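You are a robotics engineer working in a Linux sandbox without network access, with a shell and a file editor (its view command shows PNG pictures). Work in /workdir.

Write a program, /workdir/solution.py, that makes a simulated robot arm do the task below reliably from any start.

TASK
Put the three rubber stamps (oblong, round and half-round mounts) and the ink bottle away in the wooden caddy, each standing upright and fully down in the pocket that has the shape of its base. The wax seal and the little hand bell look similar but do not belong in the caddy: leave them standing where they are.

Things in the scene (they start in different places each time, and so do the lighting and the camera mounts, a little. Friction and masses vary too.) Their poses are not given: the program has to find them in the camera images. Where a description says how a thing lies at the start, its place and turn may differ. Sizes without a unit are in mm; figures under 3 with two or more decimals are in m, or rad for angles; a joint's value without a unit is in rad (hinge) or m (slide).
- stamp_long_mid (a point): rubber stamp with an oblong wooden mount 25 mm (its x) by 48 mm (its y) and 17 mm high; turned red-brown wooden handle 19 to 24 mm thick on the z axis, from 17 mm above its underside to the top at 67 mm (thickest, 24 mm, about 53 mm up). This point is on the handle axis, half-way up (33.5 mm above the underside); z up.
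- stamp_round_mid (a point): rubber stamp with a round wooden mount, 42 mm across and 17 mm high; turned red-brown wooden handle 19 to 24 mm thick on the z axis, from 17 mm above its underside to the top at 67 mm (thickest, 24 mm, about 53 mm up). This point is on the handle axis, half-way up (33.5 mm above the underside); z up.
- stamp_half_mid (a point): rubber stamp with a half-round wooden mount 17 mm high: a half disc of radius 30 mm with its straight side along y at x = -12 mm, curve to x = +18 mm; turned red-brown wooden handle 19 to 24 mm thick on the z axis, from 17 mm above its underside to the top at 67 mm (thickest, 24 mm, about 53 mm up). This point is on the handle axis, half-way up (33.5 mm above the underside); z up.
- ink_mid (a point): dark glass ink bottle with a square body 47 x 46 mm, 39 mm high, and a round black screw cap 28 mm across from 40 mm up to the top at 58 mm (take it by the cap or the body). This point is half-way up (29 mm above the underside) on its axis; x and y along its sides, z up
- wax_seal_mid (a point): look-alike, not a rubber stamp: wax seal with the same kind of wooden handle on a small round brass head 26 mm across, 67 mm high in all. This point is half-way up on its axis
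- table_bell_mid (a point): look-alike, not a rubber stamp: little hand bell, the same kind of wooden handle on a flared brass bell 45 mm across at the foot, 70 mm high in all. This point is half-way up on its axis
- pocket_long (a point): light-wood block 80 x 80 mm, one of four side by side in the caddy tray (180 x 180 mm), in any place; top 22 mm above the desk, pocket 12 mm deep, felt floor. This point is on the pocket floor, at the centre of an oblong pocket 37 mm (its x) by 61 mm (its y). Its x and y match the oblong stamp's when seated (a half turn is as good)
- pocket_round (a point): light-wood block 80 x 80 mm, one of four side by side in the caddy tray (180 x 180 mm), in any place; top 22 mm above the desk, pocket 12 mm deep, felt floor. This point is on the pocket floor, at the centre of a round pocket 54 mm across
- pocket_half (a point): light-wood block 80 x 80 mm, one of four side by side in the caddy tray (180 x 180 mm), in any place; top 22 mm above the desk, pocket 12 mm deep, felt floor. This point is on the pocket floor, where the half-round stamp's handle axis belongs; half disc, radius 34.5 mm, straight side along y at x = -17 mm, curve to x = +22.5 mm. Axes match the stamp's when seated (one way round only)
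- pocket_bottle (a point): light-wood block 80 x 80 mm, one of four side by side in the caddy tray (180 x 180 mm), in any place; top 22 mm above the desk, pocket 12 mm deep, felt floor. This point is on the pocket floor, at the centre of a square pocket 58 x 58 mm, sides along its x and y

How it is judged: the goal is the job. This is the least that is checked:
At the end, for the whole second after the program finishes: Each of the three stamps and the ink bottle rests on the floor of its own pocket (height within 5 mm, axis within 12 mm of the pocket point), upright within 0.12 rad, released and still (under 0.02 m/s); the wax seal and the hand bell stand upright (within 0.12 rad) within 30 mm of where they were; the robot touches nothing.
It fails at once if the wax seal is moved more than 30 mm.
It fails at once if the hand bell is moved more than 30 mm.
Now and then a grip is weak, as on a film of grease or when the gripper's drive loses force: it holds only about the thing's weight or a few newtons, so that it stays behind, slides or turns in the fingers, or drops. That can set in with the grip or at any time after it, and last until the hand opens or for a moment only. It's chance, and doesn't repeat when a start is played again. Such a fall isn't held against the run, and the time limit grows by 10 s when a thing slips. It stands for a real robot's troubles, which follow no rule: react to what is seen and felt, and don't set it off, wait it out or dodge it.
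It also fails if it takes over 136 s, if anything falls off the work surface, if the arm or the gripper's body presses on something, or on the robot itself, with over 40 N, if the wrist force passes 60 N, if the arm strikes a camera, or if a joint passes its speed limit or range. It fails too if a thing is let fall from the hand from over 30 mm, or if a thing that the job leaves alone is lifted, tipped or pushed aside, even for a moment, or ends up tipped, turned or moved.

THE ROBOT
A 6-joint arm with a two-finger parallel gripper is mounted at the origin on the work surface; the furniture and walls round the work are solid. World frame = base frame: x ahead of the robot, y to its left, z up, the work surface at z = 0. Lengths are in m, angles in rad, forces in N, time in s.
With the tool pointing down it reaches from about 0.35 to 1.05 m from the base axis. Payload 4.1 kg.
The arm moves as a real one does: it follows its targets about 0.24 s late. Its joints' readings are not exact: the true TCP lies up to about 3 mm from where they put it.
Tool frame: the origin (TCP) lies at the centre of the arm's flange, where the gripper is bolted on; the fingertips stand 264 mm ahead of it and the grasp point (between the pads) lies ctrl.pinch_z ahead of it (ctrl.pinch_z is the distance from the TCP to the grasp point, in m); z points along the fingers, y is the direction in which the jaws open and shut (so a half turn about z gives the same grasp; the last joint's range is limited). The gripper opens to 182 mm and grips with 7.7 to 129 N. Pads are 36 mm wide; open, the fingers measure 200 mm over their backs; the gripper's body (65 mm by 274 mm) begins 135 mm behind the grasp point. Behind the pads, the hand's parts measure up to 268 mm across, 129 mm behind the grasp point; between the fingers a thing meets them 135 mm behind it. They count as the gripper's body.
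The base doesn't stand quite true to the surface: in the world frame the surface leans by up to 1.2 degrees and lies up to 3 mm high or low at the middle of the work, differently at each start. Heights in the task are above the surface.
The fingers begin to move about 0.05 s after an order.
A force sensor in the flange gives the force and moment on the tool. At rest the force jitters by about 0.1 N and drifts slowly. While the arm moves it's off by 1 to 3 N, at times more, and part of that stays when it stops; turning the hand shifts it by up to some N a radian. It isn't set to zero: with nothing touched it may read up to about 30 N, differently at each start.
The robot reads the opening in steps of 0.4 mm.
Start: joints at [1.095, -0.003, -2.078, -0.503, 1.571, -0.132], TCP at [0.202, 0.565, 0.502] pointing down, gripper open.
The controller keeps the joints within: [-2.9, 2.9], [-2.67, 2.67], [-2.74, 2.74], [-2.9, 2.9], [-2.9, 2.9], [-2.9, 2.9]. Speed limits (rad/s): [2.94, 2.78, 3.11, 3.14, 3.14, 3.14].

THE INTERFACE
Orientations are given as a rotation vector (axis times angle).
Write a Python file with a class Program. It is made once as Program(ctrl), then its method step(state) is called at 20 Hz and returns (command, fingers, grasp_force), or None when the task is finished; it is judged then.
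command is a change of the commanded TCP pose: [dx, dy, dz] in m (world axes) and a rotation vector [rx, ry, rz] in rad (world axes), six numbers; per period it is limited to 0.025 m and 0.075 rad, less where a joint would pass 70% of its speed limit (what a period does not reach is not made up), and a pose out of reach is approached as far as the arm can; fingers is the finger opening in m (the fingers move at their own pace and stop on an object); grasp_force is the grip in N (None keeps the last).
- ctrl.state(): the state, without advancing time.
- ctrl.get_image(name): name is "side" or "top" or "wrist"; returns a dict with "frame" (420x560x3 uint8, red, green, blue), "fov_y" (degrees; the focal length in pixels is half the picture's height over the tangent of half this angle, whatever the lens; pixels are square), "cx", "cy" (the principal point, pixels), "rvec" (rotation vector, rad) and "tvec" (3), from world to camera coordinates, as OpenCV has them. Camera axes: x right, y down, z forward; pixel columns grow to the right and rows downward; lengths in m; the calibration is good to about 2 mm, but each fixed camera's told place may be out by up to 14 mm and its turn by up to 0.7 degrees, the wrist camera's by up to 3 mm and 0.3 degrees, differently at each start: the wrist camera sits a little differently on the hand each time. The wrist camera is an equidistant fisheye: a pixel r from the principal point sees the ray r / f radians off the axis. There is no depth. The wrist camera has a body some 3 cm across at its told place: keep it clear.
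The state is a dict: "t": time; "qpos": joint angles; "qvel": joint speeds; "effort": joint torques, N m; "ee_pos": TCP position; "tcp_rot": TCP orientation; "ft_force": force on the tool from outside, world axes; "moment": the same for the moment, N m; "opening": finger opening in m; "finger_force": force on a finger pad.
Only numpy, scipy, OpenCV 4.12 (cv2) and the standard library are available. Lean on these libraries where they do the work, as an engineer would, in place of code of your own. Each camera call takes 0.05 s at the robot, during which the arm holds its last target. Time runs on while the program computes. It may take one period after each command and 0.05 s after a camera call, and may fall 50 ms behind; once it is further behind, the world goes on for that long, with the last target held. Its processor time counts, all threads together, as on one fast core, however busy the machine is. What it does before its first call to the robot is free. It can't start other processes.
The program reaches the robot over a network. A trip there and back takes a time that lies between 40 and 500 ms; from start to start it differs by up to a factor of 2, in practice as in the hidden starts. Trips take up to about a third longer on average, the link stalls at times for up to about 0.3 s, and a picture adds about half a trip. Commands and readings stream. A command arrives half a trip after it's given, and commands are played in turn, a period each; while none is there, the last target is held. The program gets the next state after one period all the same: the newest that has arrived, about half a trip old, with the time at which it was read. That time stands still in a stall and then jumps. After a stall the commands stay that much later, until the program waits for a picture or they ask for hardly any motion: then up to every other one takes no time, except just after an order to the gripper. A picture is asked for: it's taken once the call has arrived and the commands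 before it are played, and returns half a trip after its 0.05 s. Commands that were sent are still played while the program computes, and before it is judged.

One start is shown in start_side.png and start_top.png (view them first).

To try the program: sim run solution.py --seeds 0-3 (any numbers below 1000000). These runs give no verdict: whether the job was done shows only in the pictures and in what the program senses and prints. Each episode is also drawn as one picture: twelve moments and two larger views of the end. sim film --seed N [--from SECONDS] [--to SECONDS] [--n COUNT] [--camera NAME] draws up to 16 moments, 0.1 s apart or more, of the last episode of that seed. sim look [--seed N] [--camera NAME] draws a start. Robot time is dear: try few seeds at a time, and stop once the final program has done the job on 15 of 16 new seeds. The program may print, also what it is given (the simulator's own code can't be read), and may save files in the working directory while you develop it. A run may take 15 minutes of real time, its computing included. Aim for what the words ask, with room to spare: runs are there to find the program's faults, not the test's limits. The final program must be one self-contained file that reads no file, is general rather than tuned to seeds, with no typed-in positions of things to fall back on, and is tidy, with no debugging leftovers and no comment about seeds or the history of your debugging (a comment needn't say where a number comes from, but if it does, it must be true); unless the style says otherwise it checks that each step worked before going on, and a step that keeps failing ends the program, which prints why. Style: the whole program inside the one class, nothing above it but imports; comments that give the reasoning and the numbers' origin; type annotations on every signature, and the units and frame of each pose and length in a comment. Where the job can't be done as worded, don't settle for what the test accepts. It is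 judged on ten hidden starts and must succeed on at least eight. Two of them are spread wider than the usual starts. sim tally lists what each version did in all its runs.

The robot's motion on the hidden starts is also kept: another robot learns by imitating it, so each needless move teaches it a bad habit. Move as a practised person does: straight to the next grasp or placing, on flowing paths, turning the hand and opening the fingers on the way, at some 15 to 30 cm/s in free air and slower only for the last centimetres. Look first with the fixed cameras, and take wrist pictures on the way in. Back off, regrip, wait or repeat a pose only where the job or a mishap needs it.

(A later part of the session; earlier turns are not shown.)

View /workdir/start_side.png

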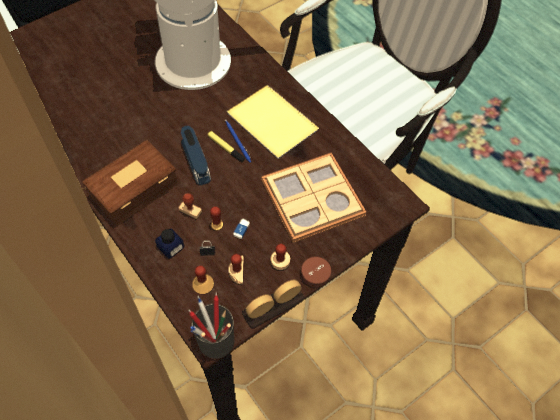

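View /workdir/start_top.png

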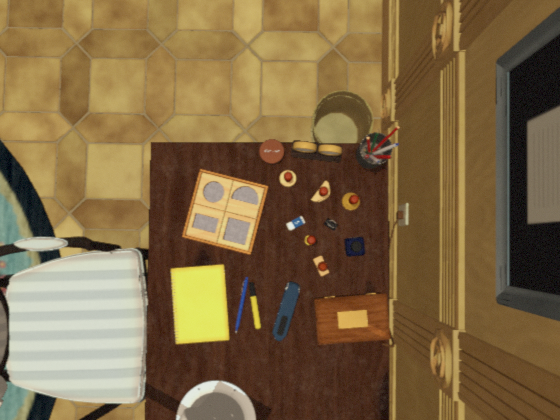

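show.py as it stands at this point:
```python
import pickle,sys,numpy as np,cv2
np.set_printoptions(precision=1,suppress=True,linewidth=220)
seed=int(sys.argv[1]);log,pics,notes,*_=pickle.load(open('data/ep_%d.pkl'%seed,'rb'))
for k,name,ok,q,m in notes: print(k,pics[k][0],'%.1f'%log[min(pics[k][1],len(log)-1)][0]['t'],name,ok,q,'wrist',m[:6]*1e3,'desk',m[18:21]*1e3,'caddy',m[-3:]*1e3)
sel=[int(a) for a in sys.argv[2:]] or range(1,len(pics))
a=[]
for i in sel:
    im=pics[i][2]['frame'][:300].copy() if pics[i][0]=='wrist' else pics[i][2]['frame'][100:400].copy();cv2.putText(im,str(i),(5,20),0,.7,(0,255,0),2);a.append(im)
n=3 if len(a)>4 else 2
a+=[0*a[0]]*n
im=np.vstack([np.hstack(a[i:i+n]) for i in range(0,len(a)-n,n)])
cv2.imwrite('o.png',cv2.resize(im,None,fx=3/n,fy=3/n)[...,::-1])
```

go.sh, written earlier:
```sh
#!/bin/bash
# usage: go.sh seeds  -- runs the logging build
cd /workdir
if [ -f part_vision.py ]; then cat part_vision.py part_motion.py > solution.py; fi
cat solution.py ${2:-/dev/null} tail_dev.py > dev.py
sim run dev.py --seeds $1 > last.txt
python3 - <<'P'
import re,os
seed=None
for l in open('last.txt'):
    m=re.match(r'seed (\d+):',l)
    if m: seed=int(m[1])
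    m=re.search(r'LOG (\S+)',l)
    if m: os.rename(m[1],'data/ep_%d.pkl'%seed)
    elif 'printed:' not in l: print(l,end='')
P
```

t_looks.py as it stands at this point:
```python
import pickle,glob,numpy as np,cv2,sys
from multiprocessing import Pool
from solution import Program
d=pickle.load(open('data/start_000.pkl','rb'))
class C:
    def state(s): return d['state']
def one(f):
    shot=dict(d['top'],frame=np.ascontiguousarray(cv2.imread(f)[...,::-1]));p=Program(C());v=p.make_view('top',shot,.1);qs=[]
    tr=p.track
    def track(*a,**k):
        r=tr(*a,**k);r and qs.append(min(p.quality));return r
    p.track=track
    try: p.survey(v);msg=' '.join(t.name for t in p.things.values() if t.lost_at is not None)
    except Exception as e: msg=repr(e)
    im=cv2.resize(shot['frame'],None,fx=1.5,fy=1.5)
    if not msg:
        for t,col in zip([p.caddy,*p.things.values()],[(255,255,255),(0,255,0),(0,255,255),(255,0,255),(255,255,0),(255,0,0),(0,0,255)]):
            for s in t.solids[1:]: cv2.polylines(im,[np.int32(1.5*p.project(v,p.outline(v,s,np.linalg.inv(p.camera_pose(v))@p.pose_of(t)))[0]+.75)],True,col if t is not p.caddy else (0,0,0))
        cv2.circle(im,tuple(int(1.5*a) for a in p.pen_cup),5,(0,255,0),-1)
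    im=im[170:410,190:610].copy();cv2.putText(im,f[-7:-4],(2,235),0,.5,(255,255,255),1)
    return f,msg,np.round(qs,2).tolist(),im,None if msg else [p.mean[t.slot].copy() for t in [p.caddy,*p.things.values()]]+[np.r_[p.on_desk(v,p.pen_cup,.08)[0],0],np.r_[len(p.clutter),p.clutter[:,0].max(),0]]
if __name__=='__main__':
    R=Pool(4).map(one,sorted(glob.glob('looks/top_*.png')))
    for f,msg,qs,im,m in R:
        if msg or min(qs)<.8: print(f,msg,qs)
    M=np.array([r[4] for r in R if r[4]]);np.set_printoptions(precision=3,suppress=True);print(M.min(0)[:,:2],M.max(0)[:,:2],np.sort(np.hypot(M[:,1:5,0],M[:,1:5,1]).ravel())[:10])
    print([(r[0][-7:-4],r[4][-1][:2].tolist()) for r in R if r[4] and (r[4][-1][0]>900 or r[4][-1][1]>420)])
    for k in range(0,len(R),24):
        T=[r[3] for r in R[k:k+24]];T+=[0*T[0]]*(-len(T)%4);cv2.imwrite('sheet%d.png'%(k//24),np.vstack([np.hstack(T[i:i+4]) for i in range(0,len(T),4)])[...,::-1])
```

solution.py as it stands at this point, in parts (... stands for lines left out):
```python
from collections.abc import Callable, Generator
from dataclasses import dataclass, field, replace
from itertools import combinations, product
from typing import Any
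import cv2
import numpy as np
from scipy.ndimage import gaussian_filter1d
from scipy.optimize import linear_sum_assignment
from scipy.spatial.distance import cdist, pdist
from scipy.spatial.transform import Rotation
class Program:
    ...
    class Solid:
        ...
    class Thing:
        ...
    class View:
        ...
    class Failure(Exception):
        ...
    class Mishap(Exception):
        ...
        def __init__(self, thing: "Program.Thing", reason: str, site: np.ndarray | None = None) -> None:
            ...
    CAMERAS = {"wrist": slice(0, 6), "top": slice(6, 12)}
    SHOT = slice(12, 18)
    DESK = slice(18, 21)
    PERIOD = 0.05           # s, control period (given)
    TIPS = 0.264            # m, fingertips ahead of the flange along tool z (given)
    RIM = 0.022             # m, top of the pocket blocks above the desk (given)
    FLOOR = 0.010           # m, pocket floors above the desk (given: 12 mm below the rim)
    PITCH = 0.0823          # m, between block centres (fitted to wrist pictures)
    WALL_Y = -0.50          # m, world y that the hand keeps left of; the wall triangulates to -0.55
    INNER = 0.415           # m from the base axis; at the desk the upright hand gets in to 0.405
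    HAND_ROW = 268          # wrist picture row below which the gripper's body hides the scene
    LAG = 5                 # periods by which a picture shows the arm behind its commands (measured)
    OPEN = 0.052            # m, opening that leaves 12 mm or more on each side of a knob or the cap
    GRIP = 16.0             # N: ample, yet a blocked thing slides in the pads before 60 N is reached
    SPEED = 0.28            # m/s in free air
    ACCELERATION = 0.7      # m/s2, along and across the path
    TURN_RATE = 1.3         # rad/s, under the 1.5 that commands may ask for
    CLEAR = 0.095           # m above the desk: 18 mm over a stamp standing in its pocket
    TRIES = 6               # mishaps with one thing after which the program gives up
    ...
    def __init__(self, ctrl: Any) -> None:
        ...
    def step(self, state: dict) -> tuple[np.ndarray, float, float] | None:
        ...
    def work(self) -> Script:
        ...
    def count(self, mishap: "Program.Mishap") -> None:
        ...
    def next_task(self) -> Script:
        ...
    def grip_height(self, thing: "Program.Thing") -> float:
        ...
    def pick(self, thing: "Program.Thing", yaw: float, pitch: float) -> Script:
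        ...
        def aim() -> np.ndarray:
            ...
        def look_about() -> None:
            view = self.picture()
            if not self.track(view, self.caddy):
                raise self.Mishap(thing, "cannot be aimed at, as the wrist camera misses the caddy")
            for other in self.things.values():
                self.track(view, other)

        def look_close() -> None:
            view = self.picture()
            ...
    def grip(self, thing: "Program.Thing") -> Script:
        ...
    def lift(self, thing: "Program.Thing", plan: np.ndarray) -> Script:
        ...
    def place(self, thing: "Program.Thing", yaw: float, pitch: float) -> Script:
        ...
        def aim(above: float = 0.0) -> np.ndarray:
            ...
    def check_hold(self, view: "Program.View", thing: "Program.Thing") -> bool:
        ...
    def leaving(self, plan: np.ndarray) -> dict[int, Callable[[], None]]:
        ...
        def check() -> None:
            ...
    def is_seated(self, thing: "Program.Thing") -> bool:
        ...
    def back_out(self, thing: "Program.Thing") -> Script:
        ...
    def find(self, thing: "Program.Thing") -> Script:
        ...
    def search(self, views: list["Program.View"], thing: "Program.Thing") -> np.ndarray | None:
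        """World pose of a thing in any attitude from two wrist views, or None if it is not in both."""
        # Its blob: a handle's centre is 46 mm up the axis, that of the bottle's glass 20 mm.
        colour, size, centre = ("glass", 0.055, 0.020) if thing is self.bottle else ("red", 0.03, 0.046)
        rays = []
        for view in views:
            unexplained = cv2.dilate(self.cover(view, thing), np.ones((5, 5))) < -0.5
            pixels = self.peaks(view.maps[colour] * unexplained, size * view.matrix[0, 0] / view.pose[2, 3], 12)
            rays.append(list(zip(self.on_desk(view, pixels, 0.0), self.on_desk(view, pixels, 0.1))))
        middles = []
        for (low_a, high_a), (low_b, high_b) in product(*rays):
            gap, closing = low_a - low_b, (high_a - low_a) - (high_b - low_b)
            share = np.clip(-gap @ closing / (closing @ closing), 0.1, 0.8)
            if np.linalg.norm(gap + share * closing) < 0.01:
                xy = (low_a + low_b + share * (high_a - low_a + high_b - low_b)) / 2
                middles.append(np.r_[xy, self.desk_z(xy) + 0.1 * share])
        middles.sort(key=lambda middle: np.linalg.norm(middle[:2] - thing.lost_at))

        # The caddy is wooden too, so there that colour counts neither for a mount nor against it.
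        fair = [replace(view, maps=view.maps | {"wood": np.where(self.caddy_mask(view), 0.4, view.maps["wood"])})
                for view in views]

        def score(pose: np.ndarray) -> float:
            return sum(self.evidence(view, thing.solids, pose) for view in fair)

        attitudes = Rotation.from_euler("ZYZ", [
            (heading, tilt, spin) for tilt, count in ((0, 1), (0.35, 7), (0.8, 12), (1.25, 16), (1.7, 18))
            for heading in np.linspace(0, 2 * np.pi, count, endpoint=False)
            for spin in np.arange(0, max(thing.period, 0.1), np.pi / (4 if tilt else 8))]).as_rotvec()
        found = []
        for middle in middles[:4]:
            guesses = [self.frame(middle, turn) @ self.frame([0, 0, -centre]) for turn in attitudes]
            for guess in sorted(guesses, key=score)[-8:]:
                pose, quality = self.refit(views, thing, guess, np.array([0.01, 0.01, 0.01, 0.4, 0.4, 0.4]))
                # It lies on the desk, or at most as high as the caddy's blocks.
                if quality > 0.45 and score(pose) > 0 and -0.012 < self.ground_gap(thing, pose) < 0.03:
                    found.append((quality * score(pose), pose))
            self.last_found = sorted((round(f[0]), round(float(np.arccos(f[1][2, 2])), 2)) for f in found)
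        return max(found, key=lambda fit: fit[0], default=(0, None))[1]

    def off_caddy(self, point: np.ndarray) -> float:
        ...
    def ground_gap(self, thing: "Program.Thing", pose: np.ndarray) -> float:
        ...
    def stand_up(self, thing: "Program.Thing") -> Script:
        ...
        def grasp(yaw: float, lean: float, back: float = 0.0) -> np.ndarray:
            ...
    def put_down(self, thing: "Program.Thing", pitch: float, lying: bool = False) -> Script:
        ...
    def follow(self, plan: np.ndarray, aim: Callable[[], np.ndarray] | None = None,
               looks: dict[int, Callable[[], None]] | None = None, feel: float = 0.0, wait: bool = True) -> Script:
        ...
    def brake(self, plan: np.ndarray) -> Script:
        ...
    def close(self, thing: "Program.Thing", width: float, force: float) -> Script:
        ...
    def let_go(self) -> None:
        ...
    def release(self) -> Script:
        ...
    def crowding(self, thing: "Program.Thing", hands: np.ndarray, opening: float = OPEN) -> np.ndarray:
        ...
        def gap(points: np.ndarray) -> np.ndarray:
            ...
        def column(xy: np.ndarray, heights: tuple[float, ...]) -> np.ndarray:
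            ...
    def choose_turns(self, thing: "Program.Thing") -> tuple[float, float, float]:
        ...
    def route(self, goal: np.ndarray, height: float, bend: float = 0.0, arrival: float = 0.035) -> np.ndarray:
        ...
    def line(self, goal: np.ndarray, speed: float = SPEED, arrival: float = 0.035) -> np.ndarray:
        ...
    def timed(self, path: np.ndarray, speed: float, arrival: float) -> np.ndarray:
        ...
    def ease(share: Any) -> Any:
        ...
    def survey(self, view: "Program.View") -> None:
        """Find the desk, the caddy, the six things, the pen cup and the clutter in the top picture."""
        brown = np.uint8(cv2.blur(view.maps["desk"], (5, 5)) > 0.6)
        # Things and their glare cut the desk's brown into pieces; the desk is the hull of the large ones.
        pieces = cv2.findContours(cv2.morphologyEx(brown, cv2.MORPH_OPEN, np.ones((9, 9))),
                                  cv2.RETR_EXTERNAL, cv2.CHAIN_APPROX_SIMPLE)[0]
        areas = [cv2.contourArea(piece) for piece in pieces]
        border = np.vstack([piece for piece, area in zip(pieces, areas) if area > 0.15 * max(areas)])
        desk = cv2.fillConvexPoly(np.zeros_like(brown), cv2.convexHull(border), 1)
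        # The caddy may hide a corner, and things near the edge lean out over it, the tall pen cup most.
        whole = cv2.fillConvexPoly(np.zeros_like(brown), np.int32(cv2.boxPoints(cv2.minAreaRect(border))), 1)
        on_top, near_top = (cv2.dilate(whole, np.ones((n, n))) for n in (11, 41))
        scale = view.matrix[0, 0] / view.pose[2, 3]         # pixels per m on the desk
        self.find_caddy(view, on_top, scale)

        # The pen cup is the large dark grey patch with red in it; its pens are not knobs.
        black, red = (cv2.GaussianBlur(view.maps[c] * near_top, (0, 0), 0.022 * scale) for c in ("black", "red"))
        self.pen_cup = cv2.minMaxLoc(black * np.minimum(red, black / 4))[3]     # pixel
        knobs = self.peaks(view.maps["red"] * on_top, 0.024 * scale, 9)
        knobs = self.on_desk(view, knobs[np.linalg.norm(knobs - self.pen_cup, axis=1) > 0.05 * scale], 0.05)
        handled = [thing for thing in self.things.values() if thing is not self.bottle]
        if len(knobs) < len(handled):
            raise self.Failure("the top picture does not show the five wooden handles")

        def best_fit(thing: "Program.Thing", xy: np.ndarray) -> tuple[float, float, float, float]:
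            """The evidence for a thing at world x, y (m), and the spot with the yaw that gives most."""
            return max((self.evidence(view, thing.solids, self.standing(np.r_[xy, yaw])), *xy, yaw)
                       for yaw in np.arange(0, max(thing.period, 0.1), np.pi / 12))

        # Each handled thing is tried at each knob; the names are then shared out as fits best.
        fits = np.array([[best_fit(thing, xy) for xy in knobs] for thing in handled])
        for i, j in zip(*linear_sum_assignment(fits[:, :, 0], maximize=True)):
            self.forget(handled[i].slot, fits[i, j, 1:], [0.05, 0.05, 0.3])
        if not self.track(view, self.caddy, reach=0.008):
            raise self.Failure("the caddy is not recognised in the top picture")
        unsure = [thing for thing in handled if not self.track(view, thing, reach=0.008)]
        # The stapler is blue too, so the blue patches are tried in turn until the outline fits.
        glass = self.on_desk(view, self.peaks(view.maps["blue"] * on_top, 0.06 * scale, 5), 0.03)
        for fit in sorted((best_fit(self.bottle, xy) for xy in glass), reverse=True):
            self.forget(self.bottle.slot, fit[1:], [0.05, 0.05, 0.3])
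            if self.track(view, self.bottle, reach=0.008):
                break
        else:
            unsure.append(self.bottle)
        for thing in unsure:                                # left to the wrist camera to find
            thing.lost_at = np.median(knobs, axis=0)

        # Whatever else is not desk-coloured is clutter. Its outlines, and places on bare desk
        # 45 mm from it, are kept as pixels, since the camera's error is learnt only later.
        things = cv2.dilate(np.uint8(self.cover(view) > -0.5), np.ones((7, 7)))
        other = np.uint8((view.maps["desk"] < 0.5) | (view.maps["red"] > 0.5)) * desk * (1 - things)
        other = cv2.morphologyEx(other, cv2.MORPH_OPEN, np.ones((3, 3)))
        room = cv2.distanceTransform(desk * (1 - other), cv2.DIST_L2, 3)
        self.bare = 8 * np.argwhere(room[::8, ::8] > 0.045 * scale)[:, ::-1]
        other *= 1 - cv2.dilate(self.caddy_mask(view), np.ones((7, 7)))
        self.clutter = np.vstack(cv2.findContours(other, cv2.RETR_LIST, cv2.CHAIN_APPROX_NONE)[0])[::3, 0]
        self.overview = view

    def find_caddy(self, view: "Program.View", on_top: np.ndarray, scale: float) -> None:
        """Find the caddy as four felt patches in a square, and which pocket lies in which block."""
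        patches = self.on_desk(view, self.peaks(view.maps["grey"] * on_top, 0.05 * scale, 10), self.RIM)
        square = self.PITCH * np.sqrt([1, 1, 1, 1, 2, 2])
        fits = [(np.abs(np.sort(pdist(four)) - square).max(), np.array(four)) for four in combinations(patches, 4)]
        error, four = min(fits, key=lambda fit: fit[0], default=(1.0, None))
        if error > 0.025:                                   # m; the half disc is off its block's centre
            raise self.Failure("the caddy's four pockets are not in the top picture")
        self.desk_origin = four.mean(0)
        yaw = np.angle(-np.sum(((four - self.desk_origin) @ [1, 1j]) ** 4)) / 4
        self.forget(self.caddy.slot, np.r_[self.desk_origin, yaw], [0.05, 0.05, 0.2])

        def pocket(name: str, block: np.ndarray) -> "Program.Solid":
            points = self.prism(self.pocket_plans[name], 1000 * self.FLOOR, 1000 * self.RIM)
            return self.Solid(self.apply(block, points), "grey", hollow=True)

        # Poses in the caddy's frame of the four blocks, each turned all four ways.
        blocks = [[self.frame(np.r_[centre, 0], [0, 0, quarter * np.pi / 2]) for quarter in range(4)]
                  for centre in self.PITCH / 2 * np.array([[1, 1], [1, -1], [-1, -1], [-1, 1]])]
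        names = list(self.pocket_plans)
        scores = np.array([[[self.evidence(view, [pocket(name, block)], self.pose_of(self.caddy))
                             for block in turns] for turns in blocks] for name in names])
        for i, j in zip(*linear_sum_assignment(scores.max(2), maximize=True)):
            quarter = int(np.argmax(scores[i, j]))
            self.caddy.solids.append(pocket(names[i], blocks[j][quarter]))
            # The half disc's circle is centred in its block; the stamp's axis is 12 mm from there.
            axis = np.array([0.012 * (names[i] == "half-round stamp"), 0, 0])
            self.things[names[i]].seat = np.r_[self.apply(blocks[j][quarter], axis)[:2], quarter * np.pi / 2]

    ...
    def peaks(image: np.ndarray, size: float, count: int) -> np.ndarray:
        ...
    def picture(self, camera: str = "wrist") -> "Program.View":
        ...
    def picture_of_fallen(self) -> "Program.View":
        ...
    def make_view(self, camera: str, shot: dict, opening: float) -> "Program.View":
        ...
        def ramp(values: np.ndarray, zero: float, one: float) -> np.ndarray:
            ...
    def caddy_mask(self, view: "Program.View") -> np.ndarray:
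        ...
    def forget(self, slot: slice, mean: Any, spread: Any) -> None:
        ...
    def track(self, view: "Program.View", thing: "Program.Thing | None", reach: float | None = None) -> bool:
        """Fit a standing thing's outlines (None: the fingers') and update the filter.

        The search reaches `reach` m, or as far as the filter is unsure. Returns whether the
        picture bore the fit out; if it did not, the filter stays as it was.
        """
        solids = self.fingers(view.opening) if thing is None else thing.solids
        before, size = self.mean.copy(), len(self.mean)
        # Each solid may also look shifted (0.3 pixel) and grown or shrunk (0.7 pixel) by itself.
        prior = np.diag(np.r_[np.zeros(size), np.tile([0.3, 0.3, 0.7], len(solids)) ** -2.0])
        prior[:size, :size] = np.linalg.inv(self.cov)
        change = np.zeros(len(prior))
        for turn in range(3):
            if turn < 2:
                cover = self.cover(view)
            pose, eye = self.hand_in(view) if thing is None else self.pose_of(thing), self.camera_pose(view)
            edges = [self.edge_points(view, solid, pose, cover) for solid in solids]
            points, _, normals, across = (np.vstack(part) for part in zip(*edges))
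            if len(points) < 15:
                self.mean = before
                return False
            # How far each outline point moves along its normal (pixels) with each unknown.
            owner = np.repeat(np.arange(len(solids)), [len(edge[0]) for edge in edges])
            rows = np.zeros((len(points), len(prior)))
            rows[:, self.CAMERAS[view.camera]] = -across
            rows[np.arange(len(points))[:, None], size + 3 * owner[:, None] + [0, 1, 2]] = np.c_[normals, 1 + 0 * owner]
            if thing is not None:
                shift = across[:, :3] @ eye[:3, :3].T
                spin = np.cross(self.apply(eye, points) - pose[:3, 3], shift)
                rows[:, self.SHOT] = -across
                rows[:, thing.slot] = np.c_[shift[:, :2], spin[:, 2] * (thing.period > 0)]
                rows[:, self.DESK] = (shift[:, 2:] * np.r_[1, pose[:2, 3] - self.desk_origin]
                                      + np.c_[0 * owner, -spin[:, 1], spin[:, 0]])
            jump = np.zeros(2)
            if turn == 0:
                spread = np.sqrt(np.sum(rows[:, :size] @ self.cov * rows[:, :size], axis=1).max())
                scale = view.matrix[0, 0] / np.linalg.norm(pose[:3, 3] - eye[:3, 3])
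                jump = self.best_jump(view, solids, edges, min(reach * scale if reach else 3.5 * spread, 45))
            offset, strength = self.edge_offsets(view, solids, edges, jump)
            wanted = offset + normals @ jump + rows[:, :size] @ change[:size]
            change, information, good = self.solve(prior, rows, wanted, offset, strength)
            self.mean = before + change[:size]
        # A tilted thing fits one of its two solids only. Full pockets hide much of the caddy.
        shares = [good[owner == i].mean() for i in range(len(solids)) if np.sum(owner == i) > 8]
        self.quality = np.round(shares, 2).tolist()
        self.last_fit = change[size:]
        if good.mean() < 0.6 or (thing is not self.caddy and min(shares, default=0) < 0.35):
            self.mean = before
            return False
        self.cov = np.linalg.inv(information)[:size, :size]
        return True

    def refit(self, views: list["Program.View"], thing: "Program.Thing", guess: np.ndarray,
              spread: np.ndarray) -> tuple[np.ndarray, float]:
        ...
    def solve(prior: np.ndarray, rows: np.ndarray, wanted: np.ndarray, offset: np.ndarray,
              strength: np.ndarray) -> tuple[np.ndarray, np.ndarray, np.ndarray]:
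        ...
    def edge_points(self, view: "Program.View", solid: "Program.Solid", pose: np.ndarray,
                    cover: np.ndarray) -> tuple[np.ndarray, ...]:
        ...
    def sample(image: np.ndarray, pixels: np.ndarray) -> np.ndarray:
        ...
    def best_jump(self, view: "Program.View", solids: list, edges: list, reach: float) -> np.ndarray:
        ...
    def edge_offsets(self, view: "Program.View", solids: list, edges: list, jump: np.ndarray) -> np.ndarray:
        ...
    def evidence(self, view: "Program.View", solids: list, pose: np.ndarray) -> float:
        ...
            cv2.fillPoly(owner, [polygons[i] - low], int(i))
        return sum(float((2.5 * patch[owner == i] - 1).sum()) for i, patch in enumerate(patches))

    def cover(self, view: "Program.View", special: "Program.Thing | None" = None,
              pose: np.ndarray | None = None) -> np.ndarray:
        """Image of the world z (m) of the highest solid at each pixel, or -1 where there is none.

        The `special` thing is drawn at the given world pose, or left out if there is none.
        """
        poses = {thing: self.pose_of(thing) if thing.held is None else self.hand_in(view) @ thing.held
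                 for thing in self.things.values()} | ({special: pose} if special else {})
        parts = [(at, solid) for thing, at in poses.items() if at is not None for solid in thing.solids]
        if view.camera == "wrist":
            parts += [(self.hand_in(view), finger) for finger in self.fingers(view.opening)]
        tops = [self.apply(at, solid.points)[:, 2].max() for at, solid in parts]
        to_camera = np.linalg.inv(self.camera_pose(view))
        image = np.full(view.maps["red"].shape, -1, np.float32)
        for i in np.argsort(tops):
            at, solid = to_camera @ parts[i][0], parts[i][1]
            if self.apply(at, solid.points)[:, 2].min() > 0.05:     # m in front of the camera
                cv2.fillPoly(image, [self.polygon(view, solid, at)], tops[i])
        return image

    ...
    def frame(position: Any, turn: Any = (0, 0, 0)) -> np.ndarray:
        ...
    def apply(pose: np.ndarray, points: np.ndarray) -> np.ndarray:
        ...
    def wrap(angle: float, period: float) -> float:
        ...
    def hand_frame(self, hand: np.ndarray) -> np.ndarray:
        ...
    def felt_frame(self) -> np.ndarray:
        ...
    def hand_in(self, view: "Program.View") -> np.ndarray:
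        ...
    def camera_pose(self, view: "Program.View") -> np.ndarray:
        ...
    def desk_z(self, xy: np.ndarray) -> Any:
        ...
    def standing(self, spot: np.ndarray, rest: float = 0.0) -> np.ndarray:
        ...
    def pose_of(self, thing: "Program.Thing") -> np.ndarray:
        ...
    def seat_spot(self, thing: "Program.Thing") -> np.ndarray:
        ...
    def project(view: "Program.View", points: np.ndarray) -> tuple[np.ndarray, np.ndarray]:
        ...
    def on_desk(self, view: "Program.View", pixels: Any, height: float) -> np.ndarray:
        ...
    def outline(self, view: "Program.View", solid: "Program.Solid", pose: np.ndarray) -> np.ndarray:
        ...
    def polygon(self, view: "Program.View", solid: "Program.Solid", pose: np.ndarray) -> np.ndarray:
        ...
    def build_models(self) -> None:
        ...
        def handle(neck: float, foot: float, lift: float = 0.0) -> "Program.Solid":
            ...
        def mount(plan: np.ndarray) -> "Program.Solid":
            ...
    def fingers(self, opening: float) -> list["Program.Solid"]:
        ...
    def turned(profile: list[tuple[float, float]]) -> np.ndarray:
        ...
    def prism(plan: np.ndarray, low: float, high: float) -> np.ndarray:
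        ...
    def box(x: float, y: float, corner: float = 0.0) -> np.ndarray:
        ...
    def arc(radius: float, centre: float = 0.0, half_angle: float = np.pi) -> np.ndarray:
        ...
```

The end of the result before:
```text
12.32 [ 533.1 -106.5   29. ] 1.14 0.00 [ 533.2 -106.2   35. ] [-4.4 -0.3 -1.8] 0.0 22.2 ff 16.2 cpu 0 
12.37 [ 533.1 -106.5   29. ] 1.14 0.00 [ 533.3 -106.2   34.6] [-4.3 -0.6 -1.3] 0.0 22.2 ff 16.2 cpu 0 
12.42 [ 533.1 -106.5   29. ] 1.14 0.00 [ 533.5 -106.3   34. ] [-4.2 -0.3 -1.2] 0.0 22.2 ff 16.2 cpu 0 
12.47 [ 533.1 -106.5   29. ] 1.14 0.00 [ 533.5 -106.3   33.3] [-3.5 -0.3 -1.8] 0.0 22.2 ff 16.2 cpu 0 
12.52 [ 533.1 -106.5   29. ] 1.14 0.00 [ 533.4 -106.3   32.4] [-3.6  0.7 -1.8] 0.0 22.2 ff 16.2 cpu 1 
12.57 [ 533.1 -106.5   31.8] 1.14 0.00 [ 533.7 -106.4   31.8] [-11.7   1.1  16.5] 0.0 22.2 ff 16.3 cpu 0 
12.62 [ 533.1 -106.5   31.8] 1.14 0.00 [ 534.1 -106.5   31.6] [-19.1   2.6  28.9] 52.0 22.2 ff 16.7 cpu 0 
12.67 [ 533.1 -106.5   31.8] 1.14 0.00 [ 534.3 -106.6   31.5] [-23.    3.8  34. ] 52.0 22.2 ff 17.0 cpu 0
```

```bash
cd /workdir && export OMP_NUM_THREADS=1 OPENBLAS_NUM_THREADS=1; python3 - <<'E'
s=open('solution.py').read()
def rep(a,b):
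    global s
    assert s.count(a)==1,(s.count(a),a)
    s=s.replace(a,b)
rep('''                self.track(view, other)
''','''                self.track(view, other)
            if pitch == 0 and np.hypot(*aim()[:2]) < self.INNER - 0.012:
                raise self.Mishap(thing, "proves to stand too near the base for the upright hand")
''')
open('solution.py','w').write(s)
E
cat > patch_lean.py <<'E'

_P0 = Program
class Program(_P0):
    """dev only: pretends that the inner reach is much worse, and that the top camera missed the bottle"""
    INNER = 0.5
    def crowding(self, thing, hands, opening=_P0.OPEN):
        wrist = hands[:, :2] - 0.316 * np.array([self.hand_frame(h)[:2, 2] for h in hands])
        return super().crowding(thing, hands, opening) + 100 * np.maximum(0.53 - np.linalg.norm(wrist, axis=1), 0) * (np.linalg.norm(hands[:, :2], axis=1) < 0.5) * (hands[:, 2] < 0.1)
    def choose_turns(self, thing):
        r = super().choose_turns(thing); print(thing.name, np.round(r, 2), round(float(np.hypot(*self.mean[thing.slot][:2])), 3)); return r
E
./go.sh 177 patch_lean.py; ./go.sh 34; ./go.sh 35 patch_drop2.py; ./go.sh 36 patch_block.py
```

```text
seed 177: ran (37.91 s, 0.76 s of it while the program computed)
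  peaks (forces smoothed over 0.04 s; joint_speed as a share of its limit): {'wrist_N': 10.15, 'joint_speed': 0.43}
    search [(1760, 1.79), (1947, 1.65), (1961, 1.65), (2421, 0.02), (2493, 0.02)] [[0.011, 0.012, 1.0], [0.456, -0.057, -0.001]]
    oblong stamp [ 0.18 -1.11  0.  ] 0.59
    ink bottle [-0.29 -0.88 -0.15] 0.46
    round stamp [-0.88 -0.88 -0.15] 0.494
    half-round stamp [ 1.13 -0.41  0.  ] 0.58
    All four things are in their pockets.
    holds [(2.5, 0.02, 0.95), (-4.3, 0.0, 0.98), (-2.0, 0.0, 0.55), (-2.2, 0.01, 0.6)]
seed 177 drawn, picture: /workdir/pics/film_63_177.png
1 run
seed 34: ran (1.58 s)
  peaks (forces smoothed over 0.04 s; joint_speed as a share of its limit): {'wrist_N': 0.04, 'joint_speed': 0.0}
    Stopped: the caddy's four pockets are not in the top picture.
    holds []
1 run
seed 35: ran (124.89 s, 8.25 s of it while the program computed)
  peaks (forces smoothed over 0.04 s; joint_speed as a share of its limit): {'wrist_N': 21.04, 'joint_speed': 0.42}
    forced drop oblong stamp 23.875
    24.7 s: the oblong stamp slipped out of the fingers.
    search [] None
    search [] None
    search [(957, 1.46)] [[-0.068, -0.991, 0.115], [0.554, 0.215, 0.015]]
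    38.7 s: the oblong stamp has moved since it was found.
    search [(1177, 1.84), (1189, 1.82), (1217, 1.79), (1223, 1.82), (1230, 1.82)] [[-0.025, -0.968, -0.25], [0.552, 0.215, 0.031]]
    46.8 s: the oblong stamp has moved since it was found.
    search [(1017, 1.67), (1120, 1.78), (1170, 1.77), (1196, 1.75), (1208, 1.78)] [[0.13, -0.97, -0.206], [0.545, 0.215, 0.027]]
    54.6 s: the oblong stamp has moved since it was found.
    search [] None
    search [(538, 1.42)] [[-0.101, 0.983, 0.152], [0.558, 0.117, 0.009]]
    search [(1056, 1.65), (1064, 1.62)] [[0.041, -0.998, -0.054], [0.645, 0.21, 0.019]]
    84.1 s: the oblong stamp has moved since it was found.
    search [(962, 1.6), (1085, 1.7), (1091, 1.74), (1994, 1.76)] [[-0.075, 0.979, -0.192], [0.65, 0.115, 0.027]]
    search [(912, 0.11), (1123, 0.04), (1672, 0.02), (1975, 0.01), (2035, 0.01), (2044, 0.01), (2044, 0.01), (2048, 0.01)] [[0.002, -0.011, 1.0], [0.653, 0.122, 0.006]]
    All four things are in their pockets.
    holds [(-3.6, 0.0, 0.67), (1.7, 0.1, 0.67), (-26.3, 0.01, 0.61), (0.8, 0.04, 0.82), (-1.0, 0.0, 1.0)]
seed 35 drawn, picture: /workdir/pics/film_65_35.png
1 run
seed 36: ran (43.7 s, 0.28 s of it while the program computed)
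  peaks (forces smoothed over 0.04 s; joint_speed as a share of its limit): {'wrist_N': 41.33, 'joint_speed': 0.32}
    spoilt round stamp
    8.0 s: the round stamp does not go down into its pocket.
    36.7 s: the half-round stamp is gripped too weakly.
    All four things are in their pockets.
    holds [(-1.1, 0.0, 1.0), (19.7, 0.0, 0.11), (-1.2, 0.0, 1.0), (-1.1, 0.0, 1.0), (-1.1, 0.01, 0.97), (-0.7, 0.05, 0.79)]
seed 36 drawn, picture: /workdir/pics/film_66_36.png
1 run
```

```bash
cd /workdir && export OMP_NUM_THREADS=1 OPENBLAS_NUM_THREADS=1; cat > t_34b.py <<'E'
import pickle,numpy as np,cv2,sys
from solution import Program
log,pics,*_=pickle.load(open('data/ep_34.pkl','rb'))
class C:
    def state(s): return log[0][0]
p=Program(C());v=p.make_view('top',pics[1][2],.18)
def fc(view,on_top,scale):
    k=p.peaks(view.maps['grey']*on_top,.05*scale,10);print(k,scale);im=pics[1][2]['frame'].copy();im[on_top==0]//=3
    brown = np.uint8(cv2.blur(view.maps["desk"], (5, 5)) > 0.6);b=cv2.morphologyEx(brown, cv2.MORPH_OPEN, np.ones((9, 9)))
    print([cv2.contourArea(c) for c in cv2.findContours(b,cv2.RETR_EXTERNAL,cv2.CHAIN_APPROX_SIMPLE)[0]])
    cv2.imwrite('o.png',np.hstack([im,np.dstack([b*255]*3)])[...,::-1]);sys.exit()
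p.find_caddy=fc;p.survey(v)
E
python3 t_34b.py
```

View /workdir/o.png

```text
[[291 285]
 [243 391]
 [292 212]
 [282 321]
 [369 141]
 [244 280]
 [240 308]
 [329 211]
 [225 195]
 [316 186]] 397.0131422331411
[421.5, 407.5, 2259.5, 32708.5]
```

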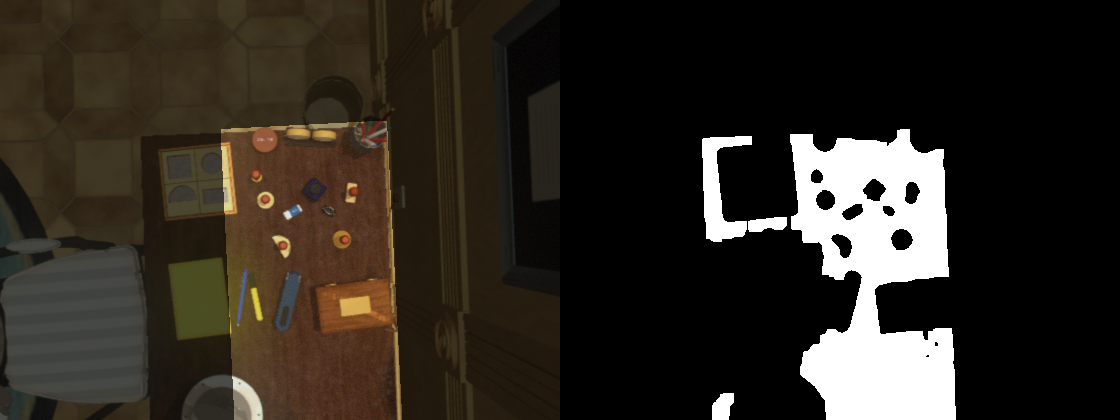

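```bash
cd /workdir && export OMP_NUM_THREADS=1 OPENBLAS_NUM_THREADS=1; python3 - <<'E'
s=open('solution.py').read()
def rep(a,b):
    global s
    assert s.count(a)==1,(s.count(a),a)
    s=s.replace(a,b)
a=s.index('        brown = np.uint8(cv2.blur(view.maps["desk"]');b=s.index('        # The pen cup is the large')
s=s[:a]+'''        scale = view.matrix[0, 0] / view.pose[2, 3]         # pixels per m on the desk
        self.find_caddy(view, scale)
        # Things and their glare cut the desk's brown into pieces: take the large ones and the caddy.
        brown = cv2.morphologyEx(np.uint8(cv2.blur(view.maps["desk"], (5, 5)) > 0.6), cv2.MORPH_OPEN, np.ones((9, 9)))
        pieces = cv2.findContours(brown, cv2.RETR_EXTERNAL, cv2.CHAIN_APPROX_SIMPLE)[0]
        largest = max(map(cv2.contourArea, pieces))
        border = np.vstack([piece for piece in pieces if cv2.contourArea(piece) > 0.15 * largest]
                           + [cv2.findNonZero(self.caddy_mask(view))])
        desk = cv2.fillConvexPoly(np.zeros_like(brown), cv2.convexHull(border), 1)
        # Things near the edge lean out over it in the picture, the tall pen cup most.
        on_top, near_top = (cv2.dilate(desk, np.ones((n, n))) for n in (21, 51))

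'''+s[b:]
rep('''    def find_caddy(self, view: "Program.View", on_top: np.ndarray, scale: float) -> None:
        """Find the caddy as four felt patches in a square, and which pocket lies in which block."""
        patches = self.on_desk(view, self.peaks(view.maps["grey"] * on_top, 0.05 * scale, 10), self.RIM)
''','''    def find_caddy(self, view: "Program.View", scale: float) -> None:
        """Find the caddy as four felt patches in a square, and which pocket lies in which block.

        `scale` is the picture's pixels per m on the desk.
        """
        framed = cv2.blur(view.maps["light"] * (1 - view.maps["grey"]), (int(0.09 * scale),) * 2) > 0.3
        patches = self.on_desk(view, self.peaks(view.maps["grey"] * framed, 0.05 * scale, 10), self.RIM)
''')
open('solution.py','w').write(s)
t=open('t_looks.py').read()
t=t.replace("    shot=dict(d['top'],frame=np.ascontiguousarray(cv2.imread(f)[...,::-1]));","    fr=np.ascontiguousarray(cv2.imread(f)[...,::-1])\n    if len(sys.argv)>1:\n        g=np.random.default_rng(int(f[-7:-4])+1000*int(sys.argv[1]));fr=np.uint8(np.clip(fr*g.uniform(.96,1.04,3)*g.uniform(.8,1.15)+g.normal(0,2,fr.shape),0,255))\n    shot=dict(d['top'],frame=fr);")
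t=t.replace("min(qs)<.8","min(qs)<.6")
t=t.replace("    for k in range(0,len(R),24)","    now={r[0]:np.array(r[4][:7]) for r in R if r[4]}\n    if len(sys.argv)==1: pickle.dump(now,open('looks/ref.pkl','wb'))\n    ref=pickle.load(open('looks/ref.pkl','rb'));print('moved',[f for f in now if f in ref and np.abs(now[f]-ref[f])[:,:2].max()>.008])\n    for k in range(0,len(R),24)")
open('t_looks.py','w').write(t)
import pickle,cv2
cv2.imwrite('looks/top_034.png',pickle.load(open('data/ep_34.pkl','rb'))[1][1][2]['frame'][...,::-1])
E
python3 t_looks.py | grep -v '^ *\[ *[0-9\[]'; python3 t_looks.py 1 | grep -v '^ *\[ *[0-9\[]'
```

```text
looks/top_177.png ink bottle [0.61, 1.0, 1.0, 1.0, 1.0, 1.0]
[('240', [958, 463]), ('261', [1389, 552]), ('334', [1402, 559])]
moved []
looks/top_177.png ink bottle [0.6, 1.0, 1.0, 1.0, 1.0, 1.0]
looks/top_186.png  [0.96, 1.0, 1.0, 0.94, 1.0, 0.5, 1.0]
looks/top_219.png  [0.96, 1.0, 1.0, 1.0, 1.0, 0.56, 1.0]
looks/top_287.png oblong stamp hand bell [0.72, 0.75, 0.62, 1.0, 0.88]
[('013', [1493, 455]), ('021', [1585, 448]), ('101', [2718, 559]), ('113', [2556, 558]), ('122', [3359, 557]), ('131', [2759, 559]), ('136', [2675, 559]), ('138', [1018, 450]), ('139', [2492, 559]), ('145', [2476, 559]), ('154', [1150, 448]), ('165', [982, 443]), ('176', [2187, 557]), ('185', [2768, 559]), ('186', [2529, 559]), ('200', [2930, 559]), ('204', [1171, 452]), ('205', [1235, 461]), ('209', [917, 466]), ('231', [2688, 559]), ('234', [1292, 455]), ('244', [2906, 559]), ('261', [1604, 559]), ('266', [2029, 556]), ('300', [3224, 559]), ('317', [2514, 557]), ('318', [1397, 549]), ('334', [2536, 559]), ('339', [2614, 559]), ('355', [1556, 550]), ('362', [799, 459]), ('382', [3553, 559]), ('389', [2995, 555]), ('399', [2886, 559])]
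moved ['looks/top_217.png']
```

```bash
cd /workdir && export OMP_NUM_THREADS=1 OPENBLAS_NUM_THREADS=1; cat > t_one.py <<'E'
import sys
sys.argv=['x','1']
from t_looks import *
T=[]
for s in('217','287'):
    sys.argv=['x'];a=one('looks/top_%s.png'%s);sys.argv=['x','1'];b=one('looks/top_%s.png'%s);T.append(np.hstack([a[3],b[3]]));print(a[2],b[2])
cv2.imwrite('o.png',cv2.resize(np.vstack(T),None,fx=2,fy=2)[...,::-1])
E
python3 t_one.py
```

View /workdir/o.png

```text
[0.96, 1.0, 1.0, 1.0, 1.0, 1.0, 1.0] [0.96, 1.0, 1.0, 1.0, 1.0, 1.0, 0.6]
[0.97, 0.93, 1.0, 1.0, 1.0, 1.0, 0.88] [0.72, 0.75, 0.62, 1.0, 0.88]
```

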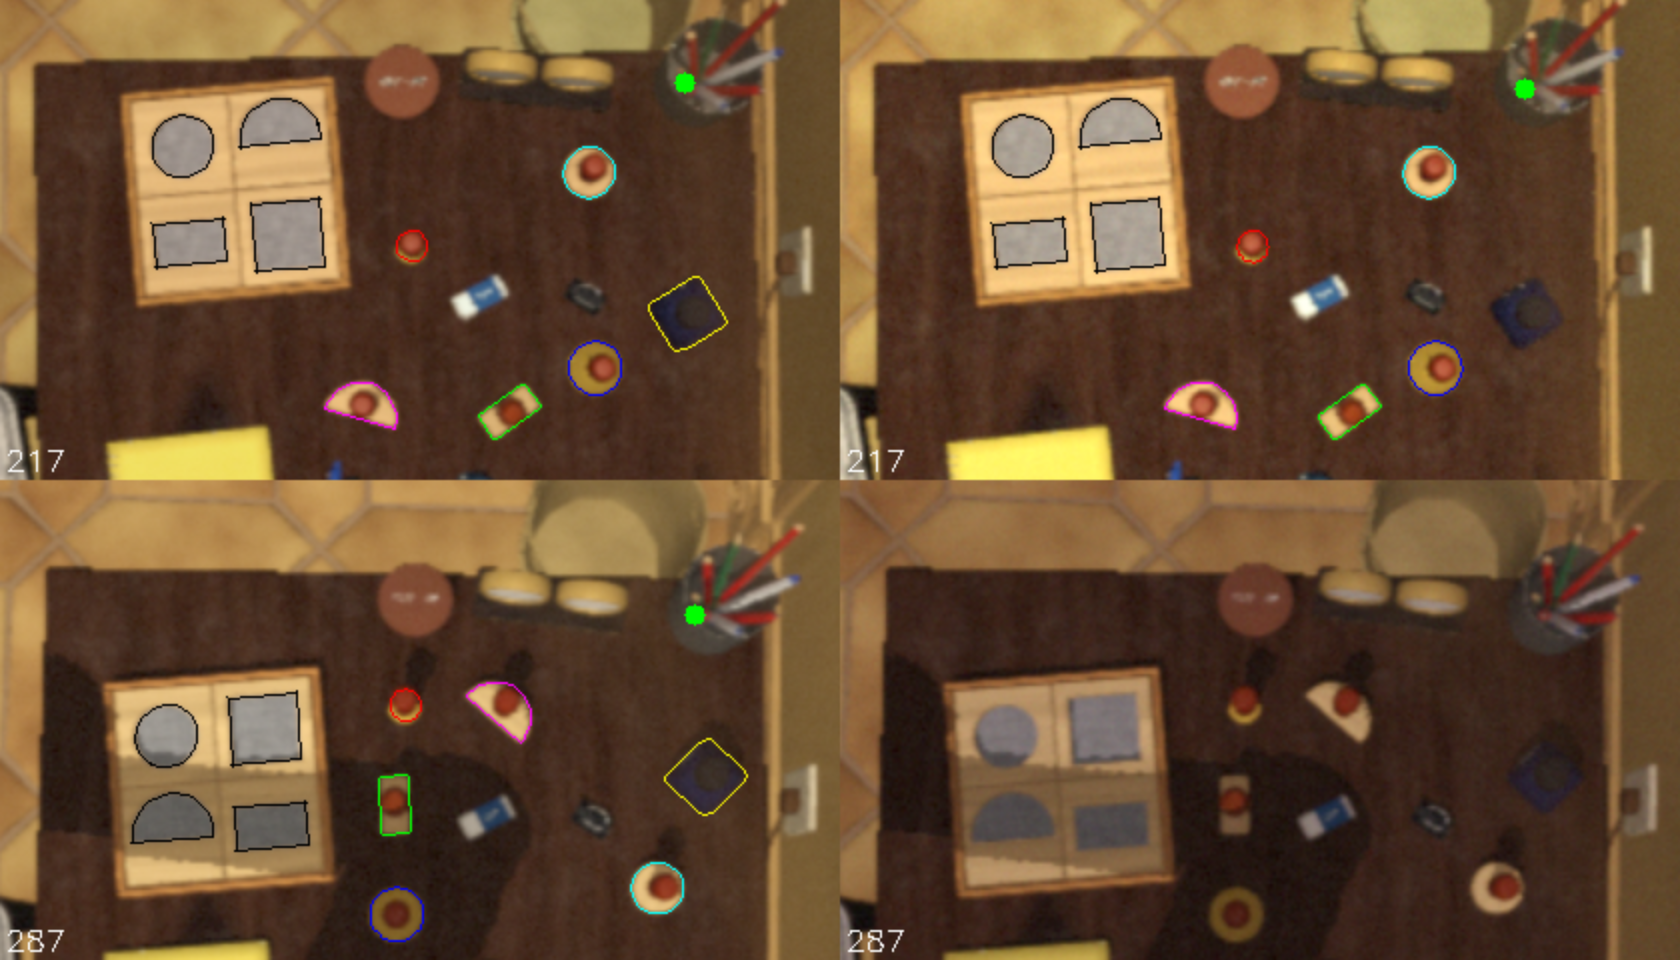

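```bash
cd /workdir && export OMP_NUM_THREADS=1 OPENBLAS_NUM_THREADS=1; python3 - <<'E'
s=open('solution.py').read()
def rep(a,b):
    global s
    assert s.count(a)==1,(s.count(a),a)
    s=s.replace(a,b)
rep('''        # The stapler is blue too, so the blue patches are tried in turn until the outline fits.
        glass = self.on_desk(view, self.peaks(view.maps["blue"] * on_top, 0.06 * scale, 5), 0.03)
''','''        # The stapler and a pen are blue too, but long. The other blue patches are tried in turn.
        _, labels, boxes, _ = cv2.connectedComponentsWithStats(np.uint8(view.maps["glass"] > 0.3))
        short = boxes[:, 2:4].max(1)[labels] < 0.115 * scale
        glass = self.on_desk(view, self.peaks(view.maps["blue"] * on_top * short, 0.06 * scale, 4), 0.03)
''')
rep('''                cover = self.cover(view)
            pose, eye = self.hand_in(view) if thing is None else self.pose_of(thing), self.camera_pose(view)
''','''                cover = self.cover(view) if thing in (None, self.caddy) else self.cover(view, thing, pose)
''')
rep('''        for turn in range(3):
            if turn < 2:
''','''        for turn in range(3):
            pose, eye = self.hand_in(view) if thing is None else self.pose_of(thing), self.camera_pose(view)
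            if turn < 2:
''')
rep('''        The `special` thing is drawn at the given world pose, or left out if there is none.
''','''        Lost things are left out. The `special` thing is drawn at the given world pose.
''')
rep('''                 for thing in self.things.values()} | ({special: pose} if special else {})
        parts = [(at, solid) for thing, at in poses.items() if at is not None for solid in thing.solids]
''','''                 for thing in self.things.values() if thing.lost_at is None} | ({special: pose} if special else {})
        parts = [(at, solid) for thing, at in poses.items() for solid in thing.solids]
''')
rep("cv2.dilate(self.cover(view, thing), np.ones((5, 5)))","cv2.dilate(self.cover(view), np.ones((5, 5)))")
open('solution.py','w').write(s)
E
python3 t_looks.py | grep -v '^ *\[ *[0-9\[]'; python3 t_looks.py 1 | grep -v '^ *\[ *[0-9\[(]';python3 t_looks.py 2 | grep -v '^ *\[ *[0-9\[(]'; python3 t_search.py; python3 show.py 35 14 15 16 21 22 25 26 29 30 | tail -1
```

View /workdir/o.png

```text
looks/top_177.png ink bottle [0.61, 1.0, 1.0, 1.0, 1.0, 1.0]
[('240', [958, 463]), ('261', [1389, 552]), ('334', [1402, 559])]
moved []
looks/top_177.png ink bottle [0.6, 1.0, 1.0, 1.0, 1.0, 1.0]
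looks/top_186.png  [0.96, 1.0, 1.0, 0.94, 1.0, 0.5, 1.0]
looks/top_219.png  [0.96, 1.0, 1.0, 1.0, 1.0, 0.56, 1.0]
looks/top_287.png oblong stamp hand bell [0.72, 0.75, 0.62, 1.0, 0.88]
moved []
looks/top_177.png ink bottle [0.55, 1.0, 1.0, 1.0, 1.0, 1.0]
looks/top_213.png  [0.97, 0.93, 1.0, 0.94, 1.0, 0.54, 1.0]
looks/top_219.png  [0.96, 1.0, 1.0, 1.0, 1.0, 0.56, 1.0]
looks/top_254.png  [0.97, 0.92, 0.93, 0.94, 1.0, 0.57, 1.0]
looks/top_304.png  [0.96, 0.8, 0.94, 0.88, 1.0, 0.44, 1.0]
looks/top_306.png hand bell [0.9, 1.0, 1.0, 0.94, 1.0, 1.0]
looks/top_309.png Failure("the caddy's four pockets are not in the top picture") []
looks/top_341.png hand bell [0.96, 0.8, 1.0, 1.0, 1.0, 1.0]
moved []
32 10 11 [(1591, 1.41), (1715, 1.41), (1994, 1.51), (2011, 1.51)] ([[0.537, -0.842, 0.062], [0.556, -0.085, 0.017]], np.float64(-0.0029)) 0.3
32 12 13 [(2301, 1.58), (2385, 1.59), (2498, 1.59), (2522, 1.59)] ([[0.536, -0.844, -0.019], [0.555, -0.084, 0.02]], np.float64(-0.0004)) 0.6
29 6 7 [(1579, 1.87), (1730, 1.85), (1739, 1.85), (1740, 1.85)] ([[-0.1, 0.955, -0.279], [0.585, -0.118, 0.028]], np.float64(-0.0019)) 0.6
30 17 18 [(2157, 1.5), (2227, 1.39), (2256, 1.38), (2281, 1.39)] ([[0.953, -0.241, 0.184], [0.582, -0.347, 0.009]], np.float64(-0.0053)) 0.8
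31 19 20 [(2776, 1.63), (2852, 1.63), (2868, 1.63), (2910, 1.63)] ([[-0.058, 0.997, -0.055], [0.535, -0.293, 0.026]], np.float64(0.0057)) 0.6
25 21 22 [(2907, 1.71), (3037, 1.68), (3043, 1.68), (3050, 1.68)] ([[0.594, 0.797, -0.11], [0.45, -0.302, 0.026]], np.float64(0.0039)) 1.2
26 18 19 [(1703, 1.35), (1711, 1.36), (1712, 1.36), (1738, 1.37)] ([[0.883, -0.425, 0.201], [0.475, -0.254, 0.022]], np.float64(0.0019)) 0.4
27 17 18 [] None 0.7
24 6 7 [(737, 0.15), (941, 1.44), (984, 1.44), (1095, 1.67)] ([[-0.871, -0.481, -0.1], [0.552, -0.077, 0.027]], np.float64(-0.0034)) 0.2
28 10 11 [(2038, 1.43), (2213, 1.65), (2368, 1.61), (2514, 1.69)] ([[-0.292, 0.949, -0.119], [0.569, -0.237, 0.026]], np.float64(-0.0039)) 0.5
49 wrist 122.7 round stamp True [1.0, 1.0] wrist [ 0.  -2.  -1.1 -0.5  0.4  4.6] desk [ 1.6  0.5 11.5] caddy [519.3  50.8 224.2]
```

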